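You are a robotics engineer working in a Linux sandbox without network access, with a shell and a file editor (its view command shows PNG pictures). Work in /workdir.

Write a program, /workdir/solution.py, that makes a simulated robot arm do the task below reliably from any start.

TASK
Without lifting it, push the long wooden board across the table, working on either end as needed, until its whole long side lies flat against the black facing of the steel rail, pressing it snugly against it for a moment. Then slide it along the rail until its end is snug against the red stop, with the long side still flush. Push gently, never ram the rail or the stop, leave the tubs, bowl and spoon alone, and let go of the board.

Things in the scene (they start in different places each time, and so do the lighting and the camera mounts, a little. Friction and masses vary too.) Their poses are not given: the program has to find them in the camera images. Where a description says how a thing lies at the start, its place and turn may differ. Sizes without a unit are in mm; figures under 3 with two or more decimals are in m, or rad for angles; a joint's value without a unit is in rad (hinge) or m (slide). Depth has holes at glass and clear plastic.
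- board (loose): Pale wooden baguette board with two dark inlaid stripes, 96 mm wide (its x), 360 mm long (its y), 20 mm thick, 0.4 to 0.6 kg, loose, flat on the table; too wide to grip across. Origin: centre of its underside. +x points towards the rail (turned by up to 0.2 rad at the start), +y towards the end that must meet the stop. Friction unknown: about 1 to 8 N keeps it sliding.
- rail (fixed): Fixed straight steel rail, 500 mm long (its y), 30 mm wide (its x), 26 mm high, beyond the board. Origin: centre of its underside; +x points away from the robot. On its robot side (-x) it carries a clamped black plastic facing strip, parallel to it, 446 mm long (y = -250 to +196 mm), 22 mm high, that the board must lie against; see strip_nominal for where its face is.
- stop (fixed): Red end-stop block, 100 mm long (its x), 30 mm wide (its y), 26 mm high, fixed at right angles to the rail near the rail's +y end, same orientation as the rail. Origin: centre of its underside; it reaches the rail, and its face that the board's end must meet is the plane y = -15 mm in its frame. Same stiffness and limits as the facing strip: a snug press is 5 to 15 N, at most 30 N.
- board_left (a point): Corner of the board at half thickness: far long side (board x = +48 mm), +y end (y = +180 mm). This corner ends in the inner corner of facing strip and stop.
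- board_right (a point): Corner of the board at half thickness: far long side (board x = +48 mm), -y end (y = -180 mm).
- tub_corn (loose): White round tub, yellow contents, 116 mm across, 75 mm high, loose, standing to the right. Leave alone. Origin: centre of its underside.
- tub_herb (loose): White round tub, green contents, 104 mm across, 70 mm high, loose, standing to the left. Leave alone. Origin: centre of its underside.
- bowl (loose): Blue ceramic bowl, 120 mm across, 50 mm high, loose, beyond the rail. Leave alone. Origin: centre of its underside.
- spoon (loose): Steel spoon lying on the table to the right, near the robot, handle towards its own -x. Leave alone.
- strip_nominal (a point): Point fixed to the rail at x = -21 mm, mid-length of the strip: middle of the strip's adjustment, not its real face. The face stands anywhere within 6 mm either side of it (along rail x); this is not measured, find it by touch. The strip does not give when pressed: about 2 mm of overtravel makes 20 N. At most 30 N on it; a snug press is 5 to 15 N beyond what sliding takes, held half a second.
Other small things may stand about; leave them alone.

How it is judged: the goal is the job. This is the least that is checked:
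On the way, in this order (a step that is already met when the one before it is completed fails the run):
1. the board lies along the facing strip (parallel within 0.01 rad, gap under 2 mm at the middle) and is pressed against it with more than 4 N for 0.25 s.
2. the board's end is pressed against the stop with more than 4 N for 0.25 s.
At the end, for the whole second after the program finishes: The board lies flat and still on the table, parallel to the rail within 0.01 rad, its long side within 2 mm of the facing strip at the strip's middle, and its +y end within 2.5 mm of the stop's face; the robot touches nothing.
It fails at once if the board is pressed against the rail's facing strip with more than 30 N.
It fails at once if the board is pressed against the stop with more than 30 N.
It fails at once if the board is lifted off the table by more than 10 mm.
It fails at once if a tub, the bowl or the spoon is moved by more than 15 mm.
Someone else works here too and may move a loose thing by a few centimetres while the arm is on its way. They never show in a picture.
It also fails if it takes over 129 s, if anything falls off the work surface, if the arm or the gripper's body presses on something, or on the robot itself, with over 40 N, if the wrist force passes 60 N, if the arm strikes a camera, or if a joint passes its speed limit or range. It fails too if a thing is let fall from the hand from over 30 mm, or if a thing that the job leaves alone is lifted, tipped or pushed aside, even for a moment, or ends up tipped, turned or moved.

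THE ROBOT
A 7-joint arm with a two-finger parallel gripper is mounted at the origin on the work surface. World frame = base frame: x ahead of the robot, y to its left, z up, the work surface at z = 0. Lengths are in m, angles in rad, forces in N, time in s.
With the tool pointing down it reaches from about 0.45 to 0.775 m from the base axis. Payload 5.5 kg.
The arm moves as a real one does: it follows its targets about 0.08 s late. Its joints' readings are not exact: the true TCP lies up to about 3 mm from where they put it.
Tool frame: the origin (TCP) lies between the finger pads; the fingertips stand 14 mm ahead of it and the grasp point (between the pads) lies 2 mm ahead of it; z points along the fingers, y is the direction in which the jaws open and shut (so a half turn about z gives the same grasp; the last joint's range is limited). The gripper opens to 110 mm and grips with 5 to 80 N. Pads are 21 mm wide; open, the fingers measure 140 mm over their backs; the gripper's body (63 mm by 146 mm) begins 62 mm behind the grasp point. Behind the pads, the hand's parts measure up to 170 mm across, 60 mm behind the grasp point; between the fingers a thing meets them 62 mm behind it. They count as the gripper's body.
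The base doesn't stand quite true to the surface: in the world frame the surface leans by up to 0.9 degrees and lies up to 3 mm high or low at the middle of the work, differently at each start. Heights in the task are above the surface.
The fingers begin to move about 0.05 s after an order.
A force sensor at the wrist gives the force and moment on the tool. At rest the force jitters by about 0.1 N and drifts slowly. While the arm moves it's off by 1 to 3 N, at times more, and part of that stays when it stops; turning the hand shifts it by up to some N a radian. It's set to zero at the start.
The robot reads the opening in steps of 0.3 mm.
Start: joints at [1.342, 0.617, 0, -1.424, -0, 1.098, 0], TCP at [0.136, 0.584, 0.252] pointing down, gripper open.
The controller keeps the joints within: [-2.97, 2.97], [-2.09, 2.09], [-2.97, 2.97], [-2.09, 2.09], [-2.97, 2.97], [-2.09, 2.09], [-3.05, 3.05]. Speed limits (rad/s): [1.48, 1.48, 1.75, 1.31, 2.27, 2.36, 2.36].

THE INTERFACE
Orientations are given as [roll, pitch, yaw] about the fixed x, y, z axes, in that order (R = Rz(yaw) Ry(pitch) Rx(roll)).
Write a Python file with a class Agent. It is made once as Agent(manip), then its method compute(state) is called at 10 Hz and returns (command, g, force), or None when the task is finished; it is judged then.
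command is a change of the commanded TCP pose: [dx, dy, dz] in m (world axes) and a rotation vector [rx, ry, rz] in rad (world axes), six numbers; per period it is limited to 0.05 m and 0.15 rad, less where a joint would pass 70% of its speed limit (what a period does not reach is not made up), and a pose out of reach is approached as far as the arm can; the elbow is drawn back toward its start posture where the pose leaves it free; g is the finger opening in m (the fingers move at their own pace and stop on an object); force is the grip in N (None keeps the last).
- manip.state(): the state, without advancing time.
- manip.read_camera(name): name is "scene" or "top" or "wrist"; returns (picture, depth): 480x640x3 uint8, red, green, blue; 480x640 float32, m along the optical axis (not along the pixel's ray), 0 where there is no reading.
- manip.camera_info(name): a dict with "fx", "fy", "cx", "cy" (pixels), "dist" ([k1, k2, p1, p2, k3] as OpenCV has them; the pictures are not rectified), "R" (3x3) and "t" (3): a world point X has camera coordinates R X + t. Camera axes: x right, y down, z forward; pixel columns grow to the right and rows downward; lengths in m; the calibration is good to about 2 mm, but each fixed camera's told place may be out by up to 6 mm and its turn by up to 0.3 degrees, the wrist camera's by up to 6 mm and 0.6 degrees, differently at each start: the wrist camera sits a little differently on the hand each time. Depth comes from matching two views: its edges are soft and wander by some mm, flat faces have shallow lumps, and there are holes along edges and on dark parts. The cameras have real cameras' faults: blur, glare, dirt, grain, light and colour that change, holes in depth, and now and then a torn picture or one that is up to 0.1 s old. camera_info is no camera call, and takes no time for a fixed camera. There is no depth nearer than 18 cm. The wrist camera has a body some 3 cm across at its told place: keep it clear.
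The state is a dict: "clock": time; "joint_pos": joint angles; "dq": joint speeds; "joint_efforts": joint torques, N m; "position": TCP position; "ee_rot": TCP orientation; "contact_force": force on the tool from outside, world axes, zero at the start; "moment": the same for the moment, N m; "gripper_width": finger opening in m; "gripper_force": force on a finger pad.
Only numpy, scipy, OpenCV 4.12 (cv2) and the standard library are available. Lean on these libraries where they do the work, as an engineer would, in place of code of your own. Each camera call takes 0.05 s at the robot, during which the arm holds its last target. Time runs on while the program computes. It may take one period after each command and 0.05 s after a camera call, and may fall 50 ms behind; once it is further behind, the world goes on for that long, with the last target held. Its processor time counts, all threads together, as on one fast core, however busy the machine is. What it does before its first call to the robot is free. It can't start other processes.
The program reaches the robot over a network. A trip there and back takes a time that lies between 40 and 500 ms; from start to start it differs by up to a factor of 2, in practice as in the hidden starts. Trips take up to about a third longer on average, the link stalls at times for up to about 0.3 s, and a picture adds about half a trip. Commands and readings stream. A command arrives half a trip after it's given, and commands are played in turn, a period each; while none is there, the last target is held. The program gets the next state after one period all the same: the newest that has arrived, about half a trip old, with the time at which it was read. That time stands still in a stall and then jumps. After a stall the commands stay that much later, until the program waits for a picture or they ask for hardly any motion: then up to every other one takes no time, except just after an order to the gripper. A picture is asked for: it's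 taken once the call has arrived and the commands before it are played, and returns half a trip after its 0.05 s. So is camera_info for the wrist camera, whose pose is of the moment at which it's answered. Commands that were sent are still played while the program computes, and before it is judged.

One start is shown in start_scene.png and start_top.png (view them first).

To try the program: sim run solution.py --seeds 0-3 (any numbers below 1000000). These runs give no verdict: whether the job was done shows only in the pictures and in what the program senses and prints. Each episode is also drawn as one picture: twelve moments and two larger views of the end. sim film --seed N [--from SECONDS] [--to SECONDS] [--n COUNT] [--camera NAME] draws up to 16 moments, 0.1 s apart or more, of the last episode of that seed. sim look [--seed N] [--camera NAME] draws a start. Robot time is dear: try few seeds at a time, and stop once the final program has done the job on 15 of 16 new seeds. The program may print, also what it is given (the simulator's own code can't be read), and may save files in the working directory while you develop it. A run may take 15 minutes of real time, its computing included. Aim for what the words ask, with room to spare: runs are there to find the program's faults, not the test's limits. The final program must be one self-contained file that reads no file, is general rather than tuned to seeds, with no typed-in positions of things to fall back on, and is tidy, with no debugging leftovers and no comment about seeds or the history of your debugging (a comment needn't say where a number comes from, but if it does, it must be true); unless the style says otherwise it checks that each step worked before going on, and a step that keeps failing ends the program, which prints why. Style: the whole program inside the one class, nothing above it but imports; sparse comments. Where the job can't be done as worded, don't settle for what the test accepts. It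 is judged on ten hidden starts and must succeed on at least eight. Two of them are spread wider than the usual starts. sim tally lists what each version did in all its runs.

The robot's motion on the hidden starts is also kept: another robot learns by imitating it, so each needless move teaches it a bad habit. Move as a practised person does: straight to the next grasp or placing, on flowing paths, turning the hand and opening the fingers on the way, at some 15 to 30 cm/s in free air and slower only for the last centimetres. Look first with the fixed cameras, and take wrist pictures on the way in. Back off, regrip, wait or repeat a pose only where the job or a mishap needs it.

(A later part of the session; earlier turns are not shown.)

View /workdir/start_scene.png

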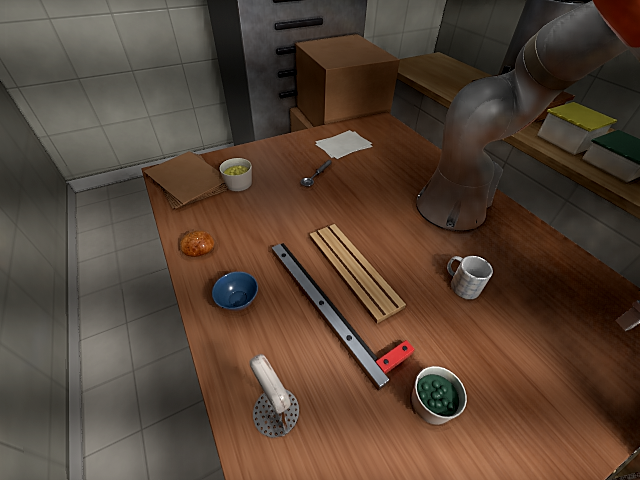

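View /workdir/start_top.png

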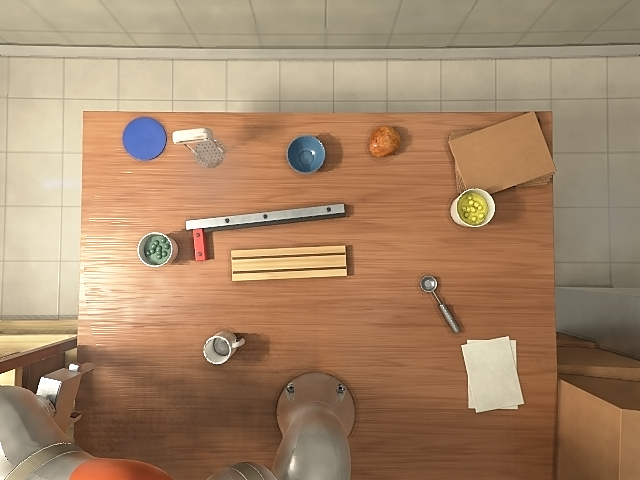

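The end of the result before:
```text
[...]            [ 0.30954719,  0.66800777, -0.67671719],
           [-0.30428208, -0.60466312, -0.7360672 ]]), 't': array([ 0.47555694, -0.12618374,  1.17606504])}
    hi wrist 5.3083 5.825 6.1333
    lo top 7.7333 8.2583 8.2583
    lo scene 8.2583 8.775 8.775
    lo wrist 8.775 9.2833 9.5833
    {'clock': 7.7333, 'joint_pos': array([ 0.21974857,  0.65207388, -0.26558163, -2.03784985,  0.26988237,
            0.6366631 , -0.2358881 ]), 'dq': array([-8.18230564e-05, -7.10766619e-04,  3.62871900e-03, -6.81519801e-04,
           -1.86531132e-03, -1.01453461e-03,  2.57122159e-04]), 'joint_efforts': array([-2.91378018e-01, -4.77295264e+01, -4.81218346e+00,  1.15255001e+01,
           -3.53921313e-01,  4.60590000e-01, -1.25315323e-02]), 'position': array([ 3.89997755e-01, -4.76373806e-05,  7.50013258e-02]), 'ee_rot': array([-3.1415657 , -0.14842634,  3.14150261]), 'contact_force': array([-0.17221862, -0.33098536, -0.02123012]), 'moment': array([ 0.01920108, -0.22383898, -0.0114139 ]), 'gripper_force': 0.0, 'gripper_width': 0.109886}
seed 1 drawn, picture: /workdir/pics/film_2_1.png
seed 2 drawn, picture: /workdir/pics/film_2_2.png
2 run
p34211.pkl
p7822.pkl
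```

```bash
cd /workdir; cat > v.py <<'E'
import pickle,cv2,numpy as np,sys
from scipy.spatial.transform import Rotation as Rot
D=pickle.load(open('data/p34211.pkl','rb'))
rows=[]
for ks in [[('hi','wrist'),('lo','wrist'),('lo','scene')],[('lo','top'),('start','top'),('start','scene')]]:
    a=[];b=[]
    for k in ks:
        im,d,c,st=D[k]
        a.append(im[...,::-1])
        v,u=np.mgrid[:480,:640]
        K=np.array([[c['fx'],0,c['cx']],[0,c['fy'],c['cy']],[0,0,1]])
        n=cv2.undistortPoints(np.c_[u.ravel(),v.ravel()].astype(float)[:,None],K,c['dist'])[:,0]
        P=(np.c_[n,np.ones(len(n))]*d.reshape(-1,1)-c['t'])@c['R']
        z=P[:,2].reshape(480,640)
        h=cv2.applyColorMap(np.clip((z+.02)/.07*255,0,255).astype(np.uint8),cv2.COLORMAP_JET);h[d==0]=0
        b.append(h)
        if k[1]=='wrist':
            R=Rot.from_euler('xyz',st['ee_rot']).as_matrix()
            print(R.T@(-c['R'].T@c['t']-st['position']),c['R']@R)
        print(k,-c['R'].T@c['t'])
    rows+=[np.hstack(a),np.hstack(b)]
cv2.imwrite('m.png',np.vstack(rows))
for p,st in D['log']: print(np.round(p,4),st['clock'],np.round(st['position'],4),np.round(st['contact_force'],1))
E
python3 v.py
```

View /workdir/m.png

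View /workdir/pics/film_2_1.png

```text
[-0.07317404 -0.02408266 -0.12363861] [[-2.84328515e-04 -9.99999131e-01  1.28692739e-03]
 [ 9.59433303e-01 -6.35624646e-04 -2.81934980e-01]
 [ 2.81935553e-01  1.15455884e-03  9.59432651e-01]]
('hi', 'wrist') [ 0.52297782 -0.02408312  0.32375707]
[-0.0731725  -0.02408314 -0.12363849] [[-2.82598541e-04 -9.99999129e-01  1.28937306e-03]
 [ 9.59432770e-01 -6.34656562e-04 -2.81936796e-01]
 [ 2.81937368e-01  1.15739184e-03  9.59432114e-01]]
('lo', 'wrist') [ 0.48065225 -0.0240831   0.18646187]
('lo', 'scene') [0.84856285 0.59228661 0.76741427]
('lo', 'top') [0.46325705 0.00240878 1.2405901 ]
('start', 'top') [0.46325705 0.00240878 1.2405901 ]
('start', 'scene') [0.84856285 0.59228661 0.76741427]
[0.1361 0.5844 0.2515] 0.0 [0.1361 0.5844 0.2515] [0. 0. 0.]
[0.1369 0.5828 0.2514] 1.6083 [0.1361 0.5844 0.2515] [-0.1 -0.1 -0.1]
[0.1395 0.578  0.2509] 1.7167 [0.1361 0.5844 0.2515] [0.  0.  0.2]
[0.1438 0.5701 0.2502] 1.8167 [0.1361 0.5844 0.2515] [-0.  -0.1 -0.1]
[0.1497 0.5591 0.2493] 1.9167 [0.1365 0.5836 0.2514] [-0.2  0.2  0.1]
[0.1571 0.5452 0.2481] 2.0167 [0.1381 0.5805 0.2511] [-0.2  0.8  0.1]
[0.1661 0.5286 0.2466] 2.1167 [0.1414 0.5744 0.2506] [-0.3  0.6 -0.1]
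[0.1764 0.5093 0.2449] 2.2167 [0.1464 0.5651 0.2498] [ 0.4  0.4 -0.3]
[0.188  0.4877 0.243 ] 2.3167 [0.1531 0.5529 0.2487] [0.5 0.9 0.4]
[0.2008 0.4639 0.2409] 2.4083 [0.1605 0.5391 0.2475] [-0.1  0.4  0.4]
[0.2146 0.4383 0.2386] 2.5167 [0.1708 0.52   0.2458] [-0.2  0.6  1. ]
[0.2292 0.411  0.2362] 2.6167 [0.1818 0.4997 0.2441] [0.7 0.8 1.2]
[0.2445 0.3825 0.2337] 2.7167 [0.194  0.4772 0.2421] [ 0.4 -0.2  0.3]
[0.2604 0.3529 0.2311] 2.8167 [0.2073 0.4526 0.2399] [-0.4  0.   0.9]
[0.2766 0.3227 0.2284] 2.9167 [0.2215 0.4262 0.2376] [-0.3 -0.  -0.1]
[0.293  0.2922 0.2258] 3.0167 [0.2365 0.3984 0.2352] [ 0.5  0.3 -0.3]
[0.3094 0.2616 0.2231] 3.1083 [0.2508 0.3719 0.2328] [ 0.7 -0.4 -0.3]
[0.3257 0.2314 0.2204] 3.2167 [0.2682 0.3396 0.23  ] [ 0.9  0.7 -0.6]
[0.3415 0.2019 0.2178] 3.3167 [0.2845 0.3092 0.2273] [-0.   0.4 -0.5]
[0.3569 0.1733 0.2153] 3.4083 [0.2995 0.2813 0.2248] [ 1.1 -0.1  0.3]
[0.3715 0.1461 0.2129] 3.5167 [0.3172 0.2484 0.2219] [-1.3  0.1  0.2]
[0.3853 0.1204 0.2106] 3.6167 [0.3332 0.2185 0.2193] [ 0.6 -0.1 -1. ]
[0.3981 0.0967 0.2085] 3.7167 [0.3488 0.1895 0.2167] [ 0.2  0.1 -0.1]
[0.4097 0.075  0.2066] 3.8083 [0.3625 0.1638 0.2144] [ 0.1 -0.2 -0.2]
[0.42   0.0558 0.2049] 3.9167 [0.3779 0.135  0.2119] [-0.9  0.6 -1.1]
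[0.429  0.0391 0.2035] 4.0167 [0.3912 0.1101 0.2097] [-0.3  0.4 -0.5]
[0.4364 0.0253 0.2022] 4.1167 [0.4034 0.0873 0.2077] [ 0.4 -0.3  0.6]
[0.4423 0.0143 0.2013] 4.2167 [0.4144 0.0667 0.2059] [-0.1 -0.5  0. ]
[0.4466 0.0064 0.2006] 4.3083 [0.4233 0.05   0.2044] [ 0.8 -0.4 -0.4]
[0.4491 0.0016 0.2001] 4.4083 [0.4317 0.0343 0.203 ] [-0.4  0.   1. ]
[0.45 0.   0.2 ] 4.5167 [0.439  0.0205 0.2018] [0.3 0.1 0.3]
[0.45 0.   0.2 ] 4.6167 [0.4442 0.0109 0.201 ] [ 0.  -0.2  0.1]
[0.45 0.   0.2 ] 4.7167 [0.4477 0.0043 0.2004] [ 0.  -0.1 -0.2]
[0.45 0.   0.2 ] 4.8167 [0.4495 0.001  0.2001] [ 0.   0.2 -0.1]
[0.45 0.   0.2 ] 4.9083 [0.45 0.   0.2 ] [-0.3 -0.   0.2]
[0.45 0.   0.2 ] 5.0167 [ 0.45 -0.    0.2 ] [-0.3  0.1  0.2]
[0.45 0.   0.2 ] 5.1083 [ 0.45 -0.    0.2 ] [-0.1 -0.   0.3]
[0.4485 0.     0.1969] 5.95 [0.45 0.   0.2 ] [-0.4  0.2  0.1]
[0.4443 0.     0.1881] 6.05 [ 0.45 -0.    0.2 ] [-0.3  0.4  0.3]
[0.4376 0.     0.1742] 6.1583 [0.45 0.   0.2 ] [0.2 0.2 1. ]
[0.4293 0.     0.1568] 6.2583 [0.4491 0.     0.1981] [-0.6  0.6  0.7]
[0.42   0.     0.1375] 6.3583 [ 0.4463 -0.      0.1921] [-0.1  0.5  1. ]
[0.4107 0.     0.1182] 6.4583 [0.4408 0.     0.1806] [-0.2  0.1  0.5]
[0.4024 0.     0.1008] 6.5583 [0.4334 0.     0.1649] [-0.2  0.6  0.7]
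[0.3957 0.     0.0869] 6.6583 [ 0.4246 -0.      0.1465] [-0.7 -0.4 -0. ]
[0.3915 0.     0.0781] 6.7583 [0.4153 0.     0.1272] [-0.1 -0.   0.3]
[0.39  0.    0.075] 6.8583 [ 0.4065 -0.      0.109 ] [ 0.1  0.9 -0.7]
[0.39  0.    0.075] 6.9583 [ 0.399  -0.      0.0935] [-1.1  0.7 -0.7]
[0.39  0.    0.075] 7.0583 [ 0.3935 -0.      0.0824] [-0.4 -0.1 -1.4]
[0.39  0.    0.075] 7.1583 [ 0.3907 -0.      0.0766] [-0.8  0.6 -1.2]
[0.39  0.    0.075] 7.2583 [ 0.39   -0.      0.0751] [-0.5  0.1 -0.2]
[0.39  0.    0.075] 7.3583 [ 0.39  -0.     0.075] [-0.5 -0.1  0.2]
```

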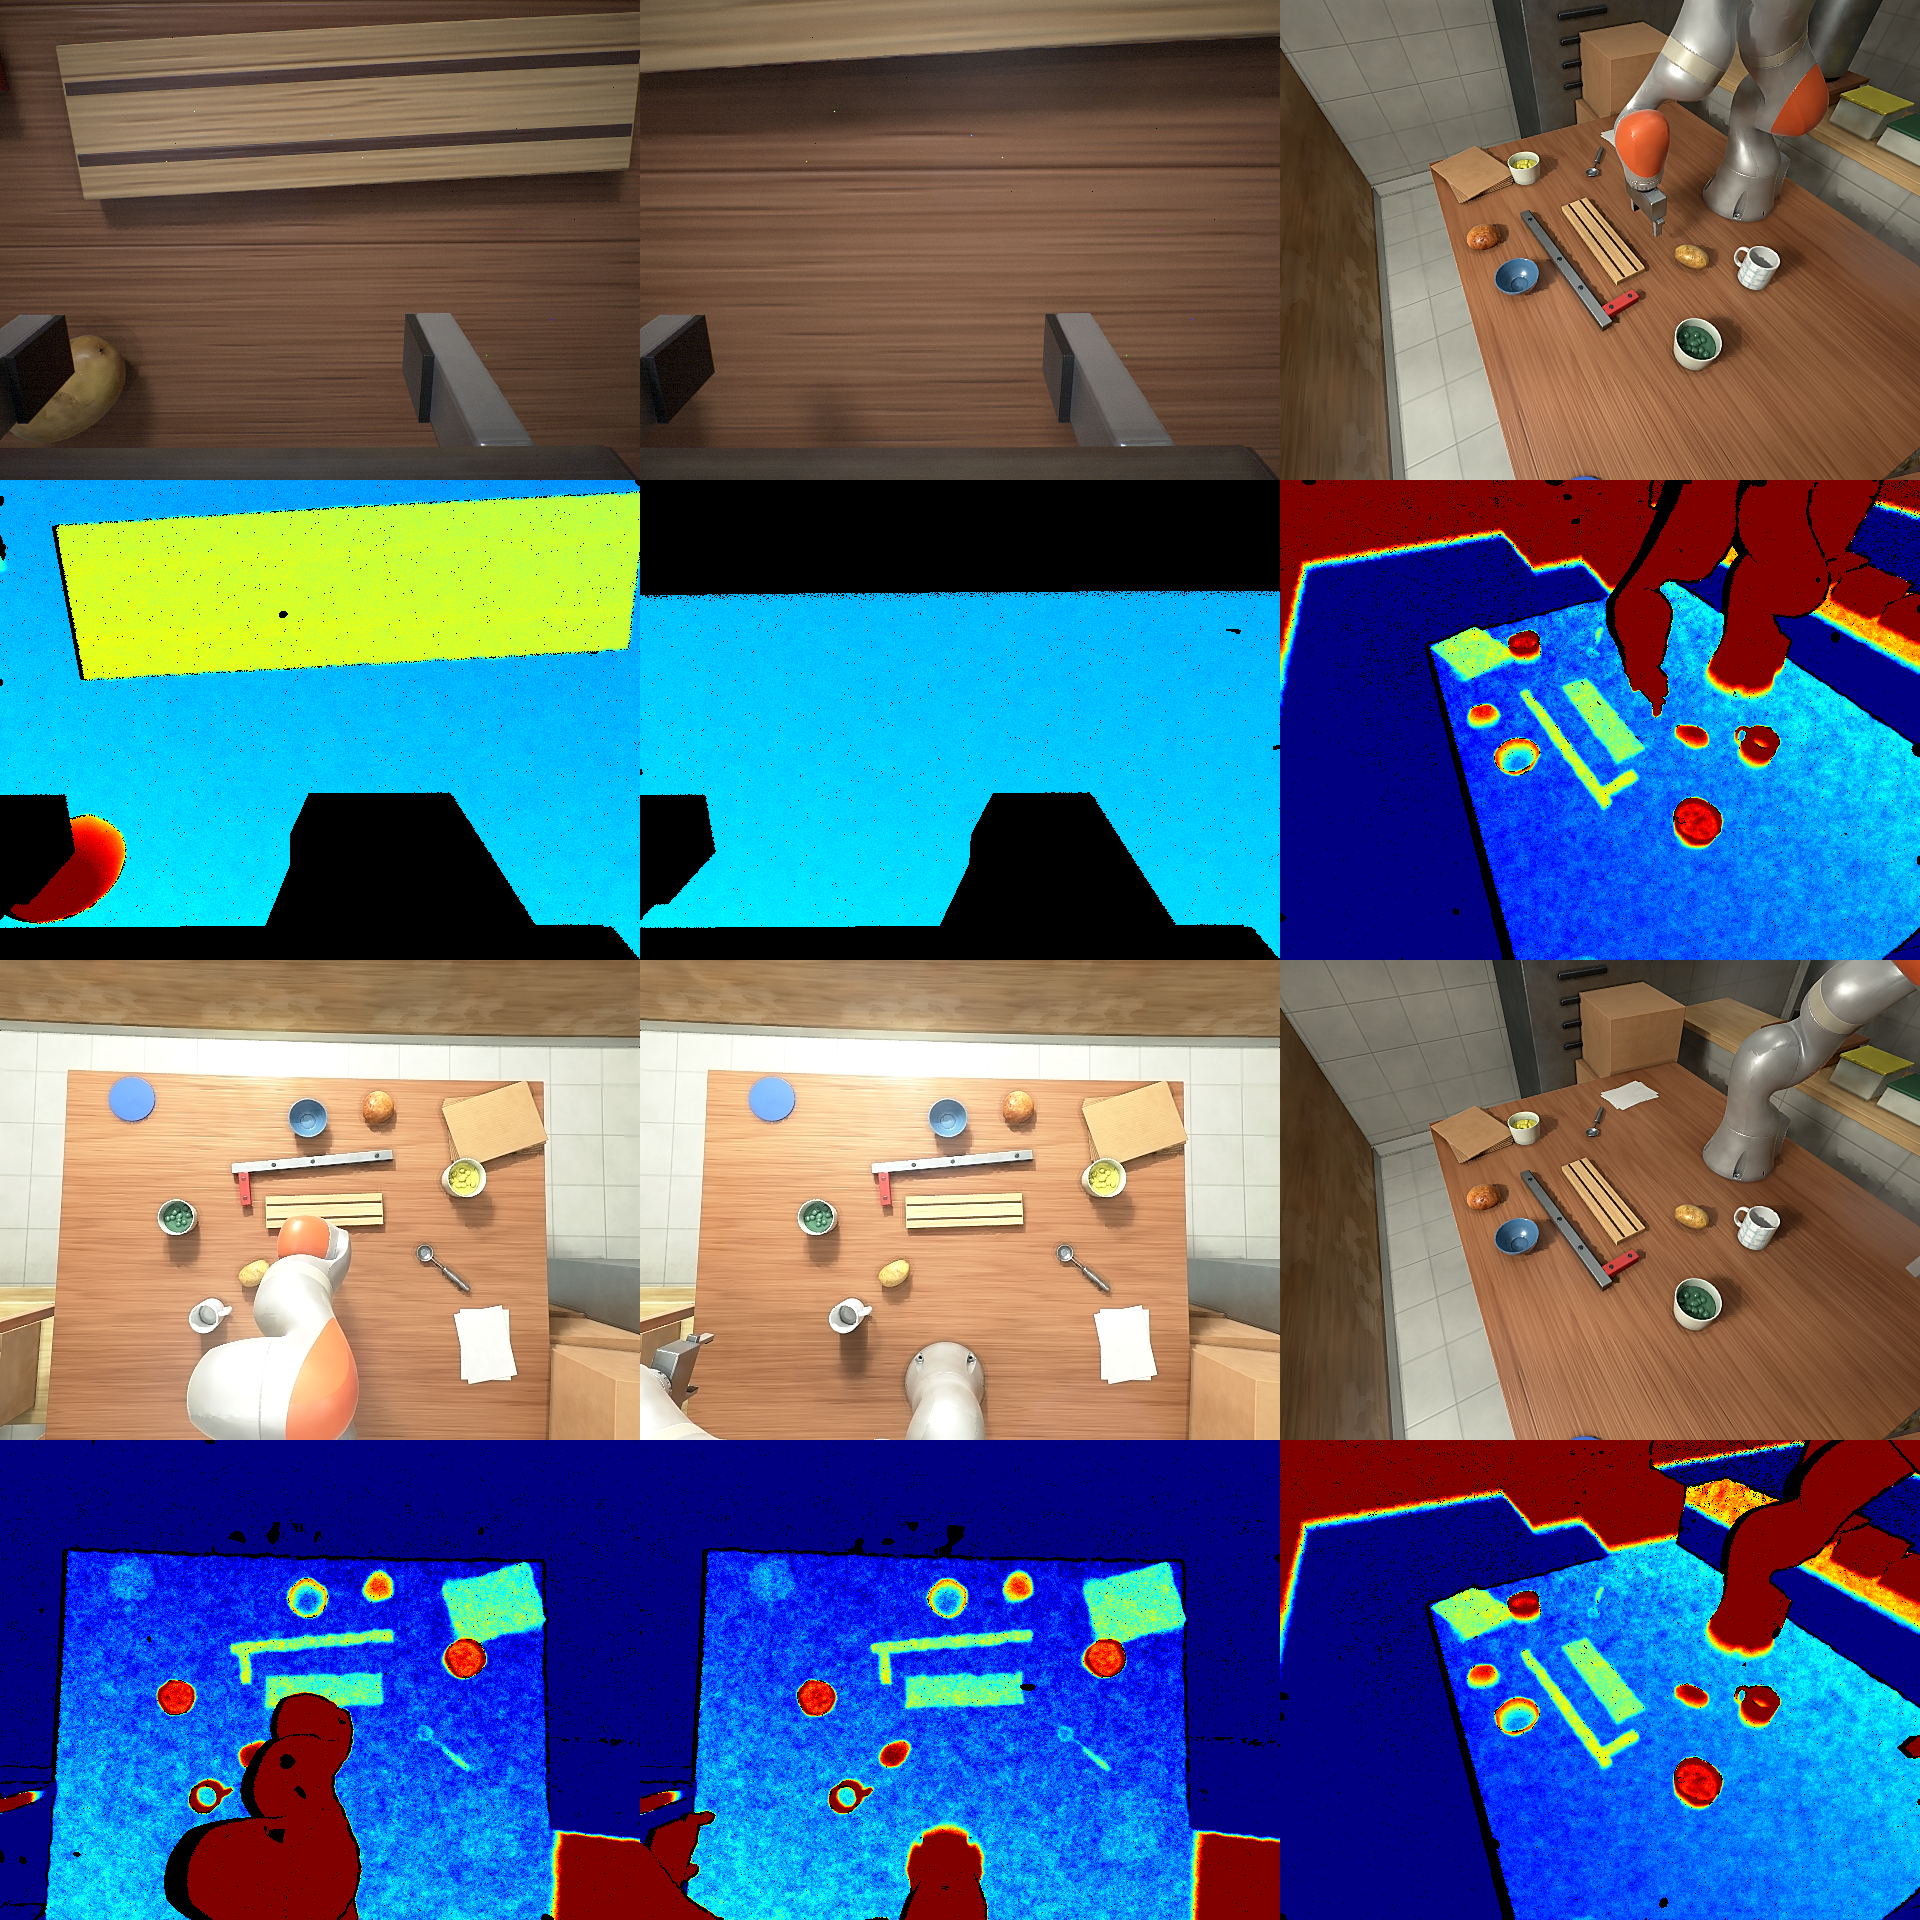

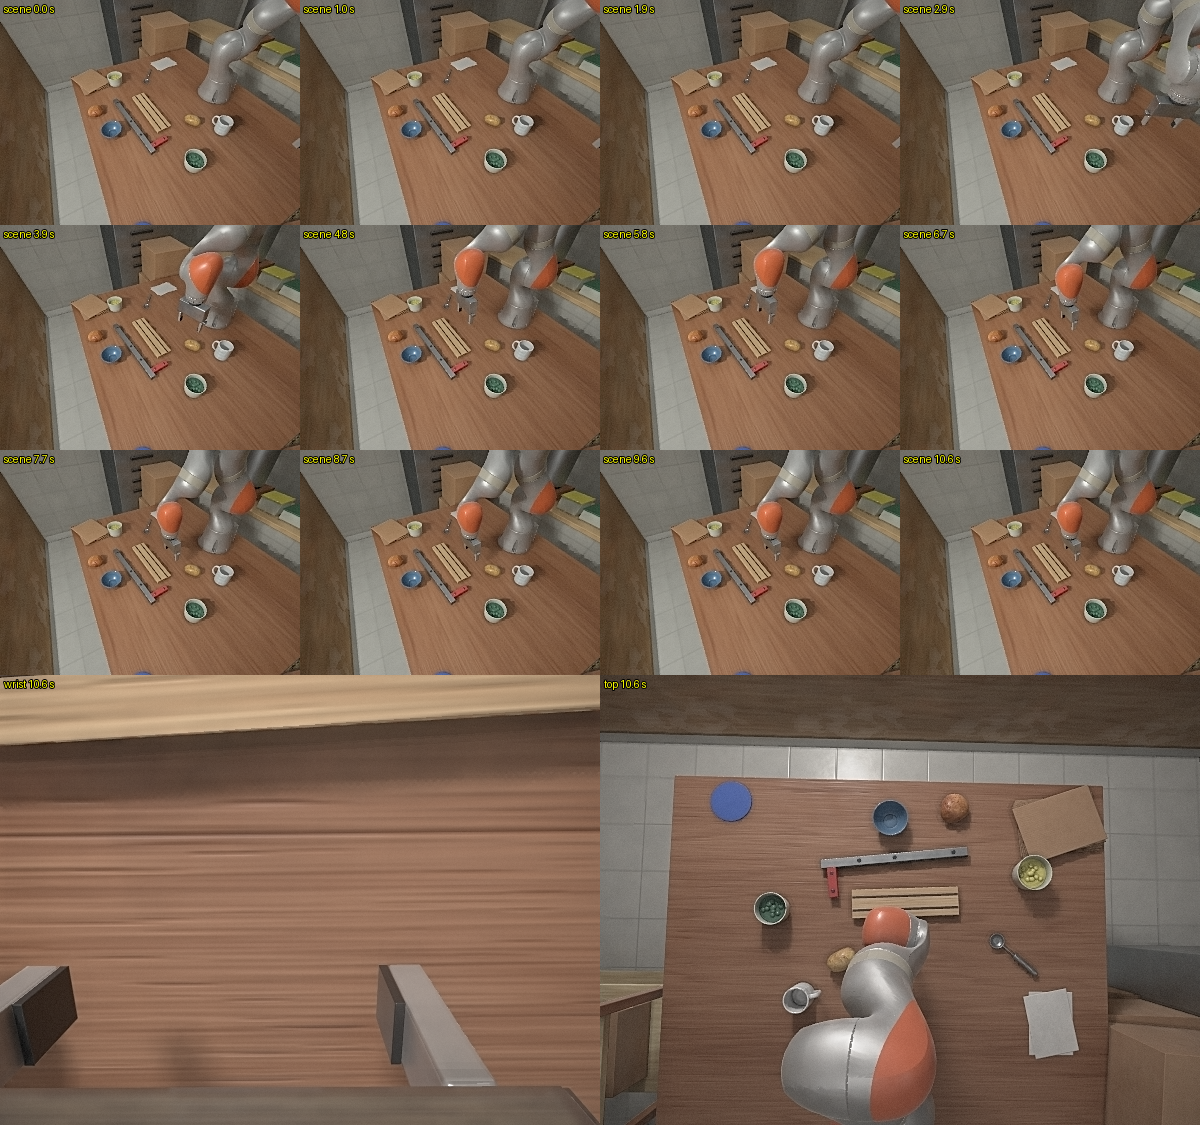

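```bash
cd /workdir; cat > probe2.py <<'E'
import numpy as np, pickle, time, os
class Agent:
    def __init__(s,m): s.m=m
    def compute(s,st):
        D={}
        for c in ['top','scene']:
            im,d=s.m.read_camera(c); D['start',c]=(im,d,s.m.camera_info(c),st)
        n='data/p%d.pkl'%(abs(D['start','top'][2]['t'][0])*1e6)
        print(n,s.m.state()['clock'])
        pickle.dump(D,open(n,'wb'))
E
sim run probe2.py --seeds 3-12 | grep data/
cat > v2.py <<'E'
import pickle,cv2,numpy as np,glob
ims=[]
for f in sorted(glob.glob('data/p*.pkl')):
    D=pickle.load(open(f,'rb'))
    for cam in ['top','scene']:
        im,d,c,st=D['start',cam]
        X,Y=np.meshgrid(np.arange(.76,.30,-.0015),np.arange(.36,-.36,-.0015),indexing='ij')
        K=np.array([[c['fx'],0,c['cx']],[0,c['fy'],c['cy']],[0,0,1]])
        uv=cv2.projectPoints(np.c_[X.ravel(),Y.ravel(),X.ravel()*0+.023],cv2.Rodrigues(c['R'])[0],c['t'],K,c['dist'])[0].reshape(*X.shape,2).astype(np.float32)
        ims.append(cv2.remap(im[...,::-1],uv,None,cv2.INTER_CUBIC))
cv2.imwrite('m.png',np.vstack([np.hstack(ims[i:i+4]) for i in range(0,24,4)]))
E
python3 v2.py
```

View /workdir/m.png

```text
    data/p31384.pkl 0.8083
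    data/p12461.pkl 0.6333
    data/p23631.pkl 0.7667
    data/p37839.pkl 0.5667
    data/p15567.pkl 1.0083
    data/p26968.pkl 0.725
    data/p12755.pkl 0.725
    data/p26176.pkl 0.9167
    data/p2091.pkl 0.7417
    data/p8989.pkl 0.9333
```

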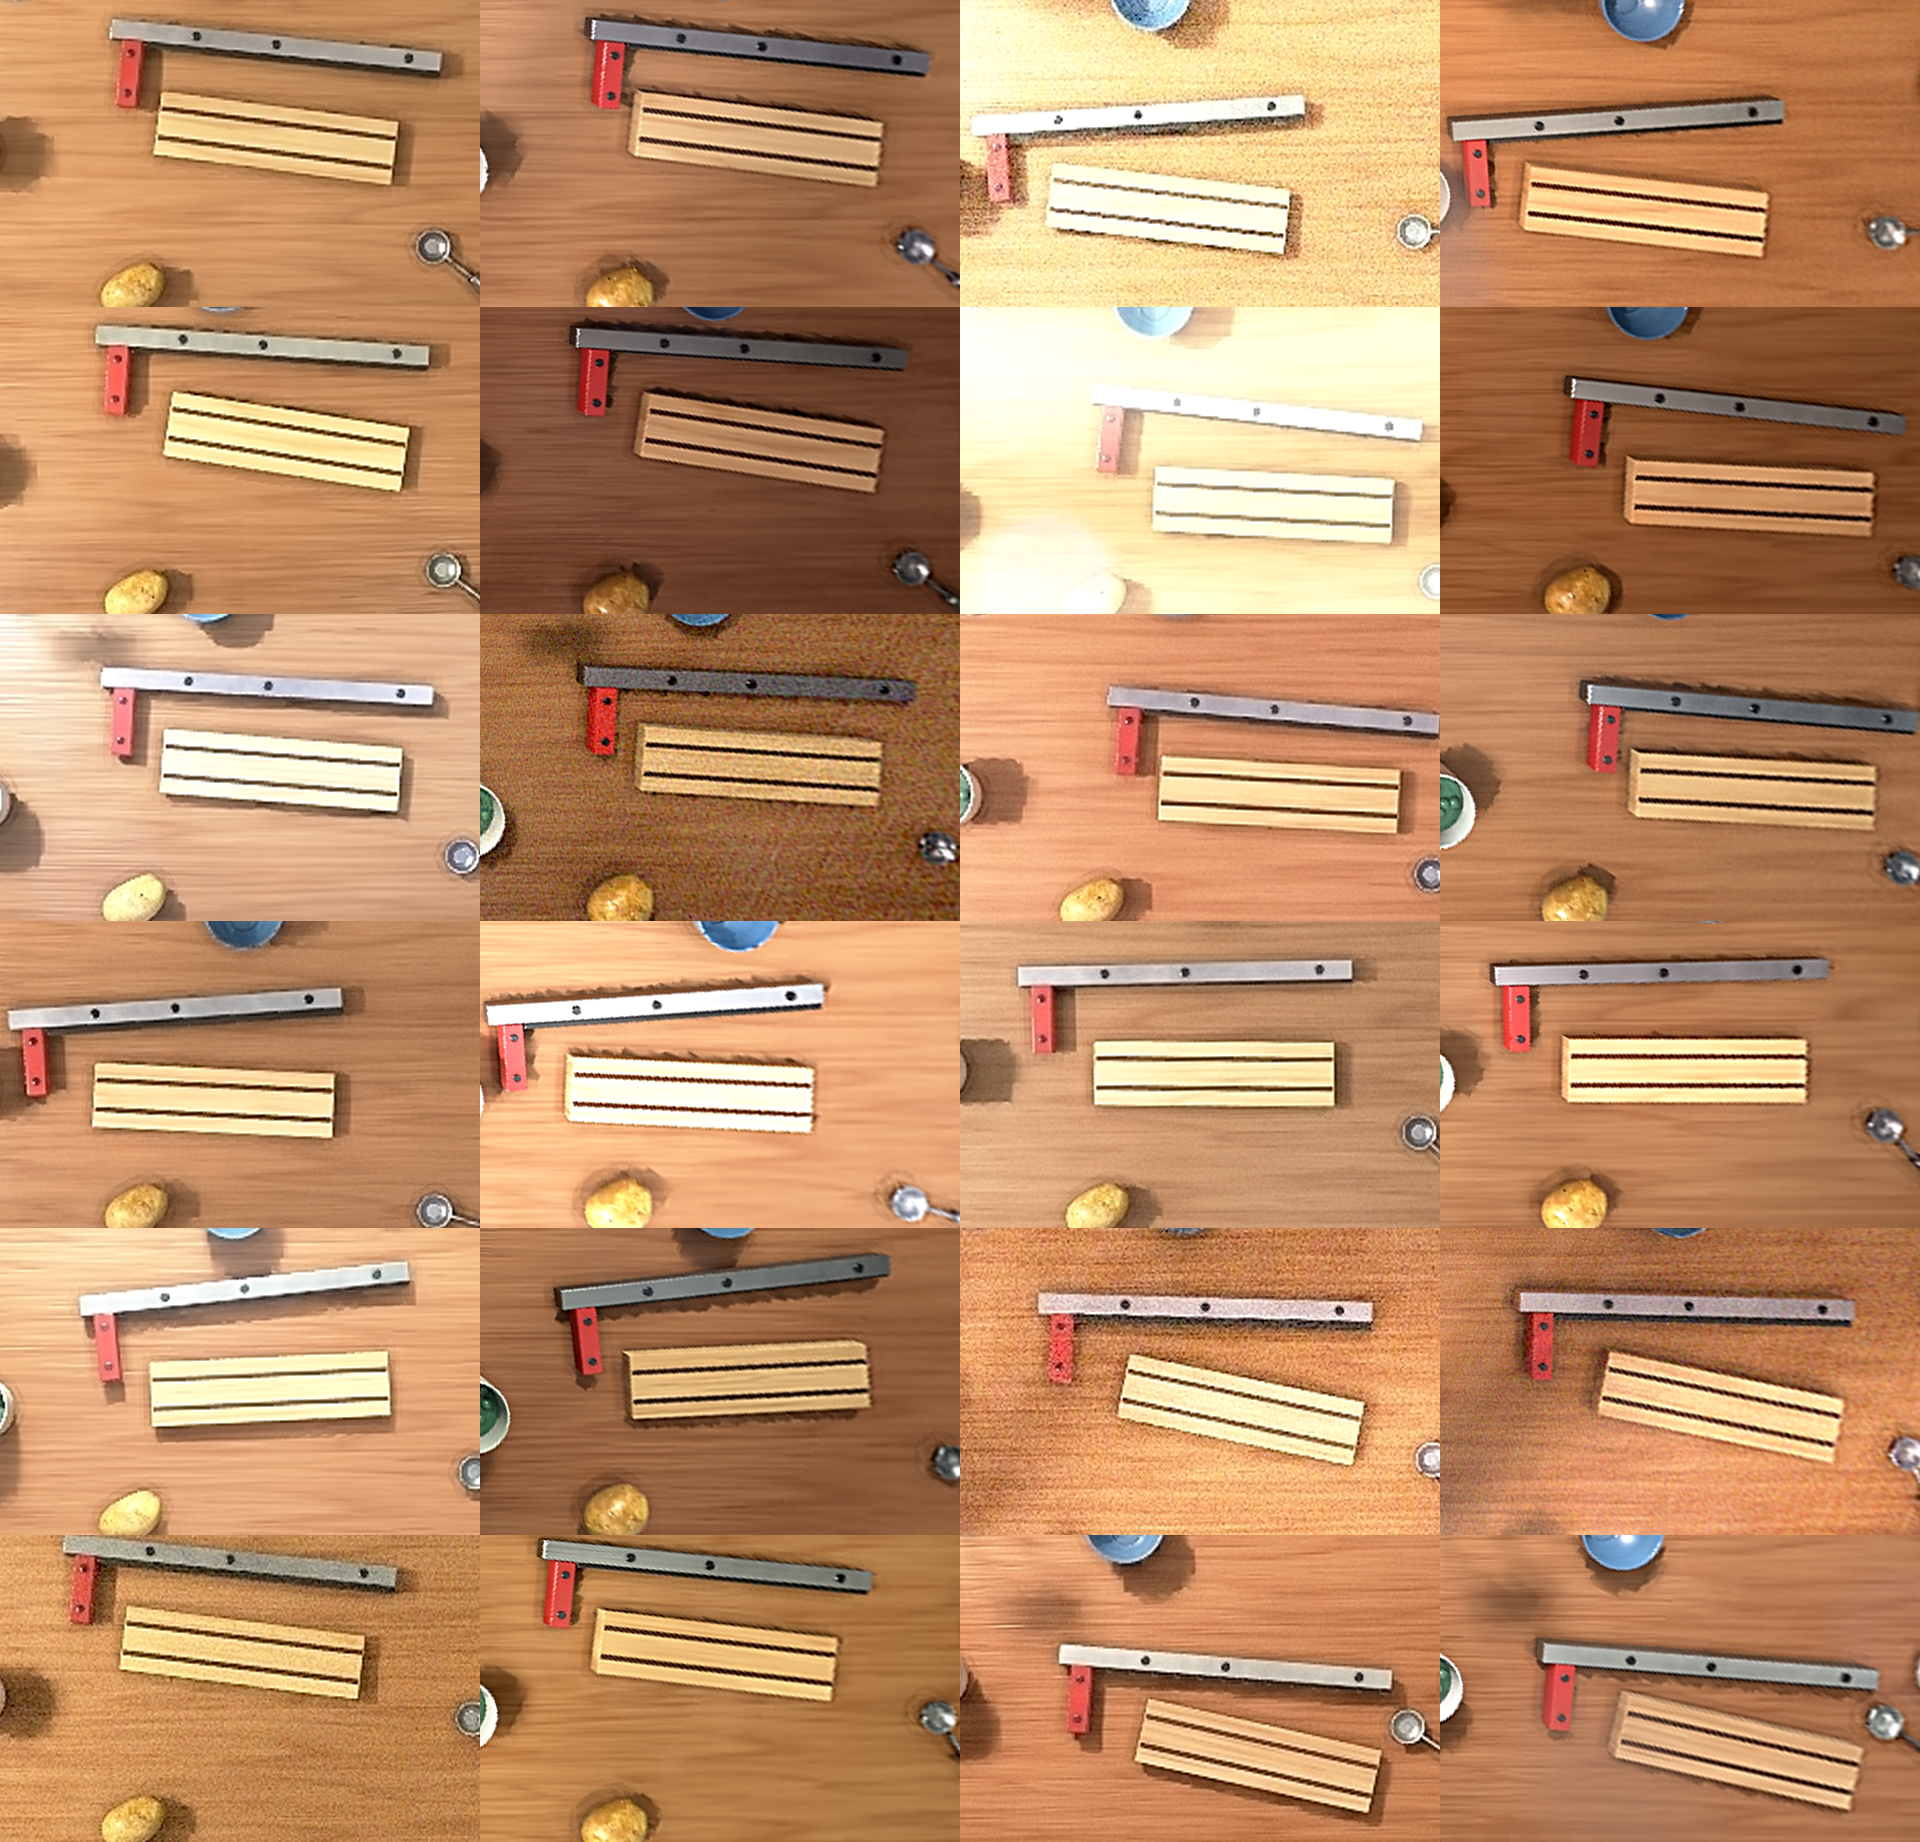

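```bash
cd /workdir; cat > vis.py <<'E'
import pickle,cv2,numpy as np,glob,time
np.set_printoptions(precision=4,suppress=True,linewidth=200)
CELL=.004; X0,Y0=.2,-.6; NX,NY=175,300
def view(im,d,c):
    K=np.array([[c['fx'],0,c['cx']],[0,c['fy'],c['cy']],[0,0,1]])
    mx,my=cv2.initUndistortRectifyMap(K,c['dist'],None,K,(640,480),cv2.CV_32FC1)
    im=cv2.remap(im,mx,my,cv2.INTER_CUBIC).astype(np.float32); d=cv2.remap(d,mx,my,cv2.INTER_NEAREST)
    v,u=np.mgrid[:480,:640]
    P=(np.dstack([(u-c['cx'])/c['fx']*d,(v-c['cy'])/c['fy']*d,d])-c['t'])@c['R']
    Q=P[(d>0)&(abs(P[...,0]-.52)<.27)&(abs(P[...,1])<.45)&(abs(P[...,2])<.04)][::5]
    A=np.c_[Q[:,:2],np.ones(len(Q))]; pl=np.array([0,0,np.median(Q[:,2])])
    for tol in(.012,.008,.005,.005):
        k=abs(A@pl-Q[:,2])<tol; pl=np.linalg.lstsq(A[k],Q[k,2],rcond=None)[0]
    h=(P[...,2]-P[...,:2]@pl[:2]-pl[2]).astype(np.float32); h[d==0]=np.nan
    return dict(im=im,h=h,pl=pl,P=K@np.c_[c['R'],c['t']],sd=np.std(A[k]@pl-Q[k,2]))
def patch(V,key,pose,z,hx,hy,res):
    c,s=np.cos(pose[2]),np.sin(pose[2]); nx,ny=round(hx/res),round(hy/res)
    T=np.array([[c,-s,pose[0]],[s,c,pose[1]],[0,0,1]])@np.array([[0,res,-nx*res],[res,0,-ny*res],[0,0,1]])
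    H=V['P']@np.array([[1,0,0],[0,1,0],V['pl']+[0,0,z],[0,0,1]])@T
    return cv2.warpPerspective(V[key],H,(2*ny+1,2*nx+1),flags=cv2.WARP_INVERSE_MAP|(cv2.INTER_CUBIC if key=='im' else cv2.INTER_NEAREST))
def coarse(V,boxes,z,res=.004):
    best=(-9,)
    x,y=np.mgrid[-32:21,-68:69]*res; x=x+6*res
    x,y=np.mgrid[-34:35,-68:69]*res
    ins=np.zeros(x.shape,np.uint8)
    for a,b,c,d in boxes: ins[(x>=a)&(x<=b)&(y>=c)&(y<=d)]=1
    ring=cv2.dilate(ins,np.ones((9,9),np.uint8))-ins
    T=(ins/ins.sum()-ring/ring.sum()).astype(np.float32)
    for th in np.arange(-.5,.51,.02):
        h=patch(V,'h',(.55,0,th),z,.36,.48,res)
        m=np.nan_to_num(np.where(h>.045,0,np.clip(h/z,0,1)),nan=.5).astype(np.float32)
        r=cv2.matchTemplate(m,T,cv2.TM_CCORR)
        i,j=np.unravel_index(r.argmax(),r.shape)
        if r[i,j]>best[0]:
            a,b=(i-(r.shape[0]-1)/2)*res,(j-(r.shape[1]-1)/2)*res
            best=(r[i,j],np.array([.55+a*np.cos(th)-b*np.sin(th),a*np.sin(th)+b*np.cos(th),th]))
    return best
if __name__=='__main__':
  acc={};hs=[]
  for f in sorted(glob.glob('data/p*.pkl')):
    D=pickle.load(open(f,'rb'))
    for cam in ['top','scene']:
        t=time.time();V=view(*D['start',cam][:3]);t1=time.time()
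        r=coarse(V,[(-.021,.015,-.25,.25),(-.115,0,.2,.23)],.025)
        b=coarse(V,[(-.048,.048,-.18,.18)],.02)
        print(f[5:],cam,V['pl'][:2],round(V['pl']@[.55,0,1],4),round(V['sd'],4),'rail %.2f'%r[0],r[1],'board %.2f'%b[0],b[1],'%.3f %.3f'%(t1-t,time.time()-t1))
        acc.setdefault(('r',cam),[]).append(patch(V,'im',r[1],.026,.13,.28,.001))
        acc.setdefault(('b',cam),[]).append(patch(V,'im',b[1],.02,.13,.28,.001))
        h=patch(V,'h',(.45,-.33,0),.005,.2,.16,.002)
        hh=cv2.applyColorMap(np.clip((np.nan_to_num(h)+.005)/.025*255,0,255).astype(np.uint8),cv2.COLORMAP_JET);hh[np.isnan(h)]=0
        hs.append(np.hstack([hh,np.clip(patch(V,'im',(.45,-.33,0),.005,.2,.16,.002),0,255).astype(np.uint8)[...,::-1]]))
  cv2.imwrite('m.png',np.vstack([np.hstack(hs[i:i+6]) for i in range(0,24,6)]))
  cv2.imwrite('m2.png',np.vstack([np.hstack([np.mean(acc[k,c],0) for c in('top','scene')]) for k in 'rb'])[...,::-1])
E
python3 vis.py
```

View /workdir/m.png

View /workdir/m2.png

```text
p12461.pkl top [-0.0088 -0.0021] -0.0026 0.0025 rail 0.73 [ 0.6933 -0.0546 -0.1   ] board 0.77 [ 0.5546 -0.0532 -0.14  ] 0.051 0.062
p12461.pkl scene [-0.0123 -0.0041] 0.0074 0.002 rail 0.78 [ 0.6937 -0.0506 -0.1   ] board 0.80 [ 0.5546 -0.0532 -0.14  ] 0.025 0.058
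p12755.pkl top [-0.0092 -0.0068] 0.0002 0.0025 rail 0.72 [0.5886 0.0905 0.06  ] board 0.77 [ 0.4501  0.0462 -0.1   ] 0.025 0.059
p12755.pkl scene [-0.0096 -0.0014] -0.0015 0.002 rail 0.76 [0.5825 0.0949 0.08  ] board 0.78 [ 0.4431  0.0491 -0.12  ] 0.019 0.063
p15567.pkl top [0.0106 0.0116] 0.002 0.0025 rail 0.75 [ 0.7043 -0.0333 -0.06  ] board 0.77 [ 0.5595 -0.0664 -0.16  ] 0.022 0.065
p15567.pkl scene [0.0038 0.0132] 0.0027 0.0019 rail 0.77 [ 0.7002 -0.0281 -0.08  ] board 0.80 [ 0.5562 -0.0618 -0.16  ] 0.018 0.063
p2091.pkl top [ 0.0029 -0.0055] -0.0028 0.0025 rail 0.72 [ 0.6084 -0.0836 -0.12  ] board 0.77 [ 0.4632 -0.111  -0.06  ] 0.021 0.063
p2091.pkl scene [ 0.0032 -0.0065] -0.0033 0.002 rail 0.75 [ 0.6137 -0.0868 -0.1   ] board 0.79 [ 0.4712 -0.1115 -0.06  ] 0.019 0.062
p23631.pkl top [-0.0007  0.0134] -0.0037 0.0025 rail 0.73 [ 0.6556 -0.0424 -0.06  ] board 0.76 [ 0.5253 -0.0582 -0.08  ] 0.013 0.062
p23631.pkl scene [-0.0014  0.0099] 0.0039 0.002 rail 0.74 [ 0.6639 -0.0389 -0.06  ] board 0.77 [ 0.5332 -0.0588 -0.08  ] 0.017 0.062
p26176.pkl top [-0.014  0.01 ] 0.0039 0.0025 rail 0.75 [ 0.6174 -0.1097 -0.08  ] board 0.78 [ 0.4892 -0.1177 -0.04  ] 0.019 0.061
p26176.pkl scene [-0.0087  0.0082] -0.0015 0.0019 rail 0.77 [ 0.6218 -0.1061 -0.08  ] board 0.77 [ 0.4949 -0.1169 -0.06  ] 0.016 0.063
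p26968.pkl top [-0.0062 -0.003 ] 0.0025 0.0025 rail 0.70 [0.6264 0.0984 0.08  ] board 0.77 [ 0.4916  0.0424 -0.04  ] 0.019 0.060
p26968.pkl scene [-0.002  -0.0061] -0.0006 0.002 rail 0.74 [0.6361 0.1013 0.06  ] board 0.80 [ 0.4996  0.042  -0.04  ] 0.018 0.062
p31384.pkl top [ 0.0144 -0.0004] 0.0013 0.0025 rail 0.76 [0.6856 0.0227 0.02  ] board 0.76 [ 0.53 -0.02  0.  ] 0.017 0.066
p31384.pkl scene [0.015  0.0028] -0.0024 0.002 rail 0.79 [0.6894 0.0308 0.02  ] board 0.80 [ 0.534 -0.012  0.   ] 0.018 0.065
p34211.pkl top [-0.013   0.0032] -0.0074 0.0024 rail 0.74 [ 0.6714 -0.0079  0.1   ] board 0.78 [ 0.5198 -0.0452  0.04  ] 0.021 0.060
p34211.pkl scene [-0.0106  0.0004] -0.004 0.002 rail 0.76 [ 0.6833 -0.0067  0.1   ] board 0.79 [ 0.5287 -0.0454  0.06  ] 0.017 0.059
p37839.pkl top [-0.0093 -0.0007] 0.0044 0.0025 rail 0.70 [ 0.6378 -0.0075 -0.04  ] board 0.79 [ 0.4887 -0.061  -0.2   ] 0.014 0.059
p37839.pkl scene [-0.0097  0.0031] 0.0041 0.002 rail 0.74 [ 0.646  -0.0019 -0.02  ] board 0.80 [ 0.4934 -0.0579 -0.2   ] 0.017 0.058
p7822.pkl top [0.0026 0.0122] 0.0009 0.0025 rail 0.73 [ 0.7204  0.0151 -0.1   ] board 0.79 [ 0.5857 -0.0043 -0.12  ] 0.022 0.059
p7822.pkl scene [-0.0001  0.0141] -0.0022 0.002 rail 0.81 [ 0.7168  0.0194 -0.1   ] board 0.82 [ 0.5783  0.0006 -0.12  ] 0.017 0.058
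p8989.pkl top [ 0.0114 -0.005 ] -0.0029 0.0025 rail 0.76 [ 0.5631 -0.0372 -0.08  ] board 0.78 [ 0.428  -0.0875 -0.22  ] 0.017 0.059
p8989.pkl scene [ 0.0128 -0.0096] -0.0015 0.002 rail 0.75 [ 0.5671 -0.0375 -0.08  ] board 0.76 [ 0.4319 -0.0884 -0.22  ] 0.017 0.057
[ WARN:0@2.258] global loadsave.cpp:1063 imwrite_ Unsupported depth image for selected encoder is fallbacked to CV_8U.
```

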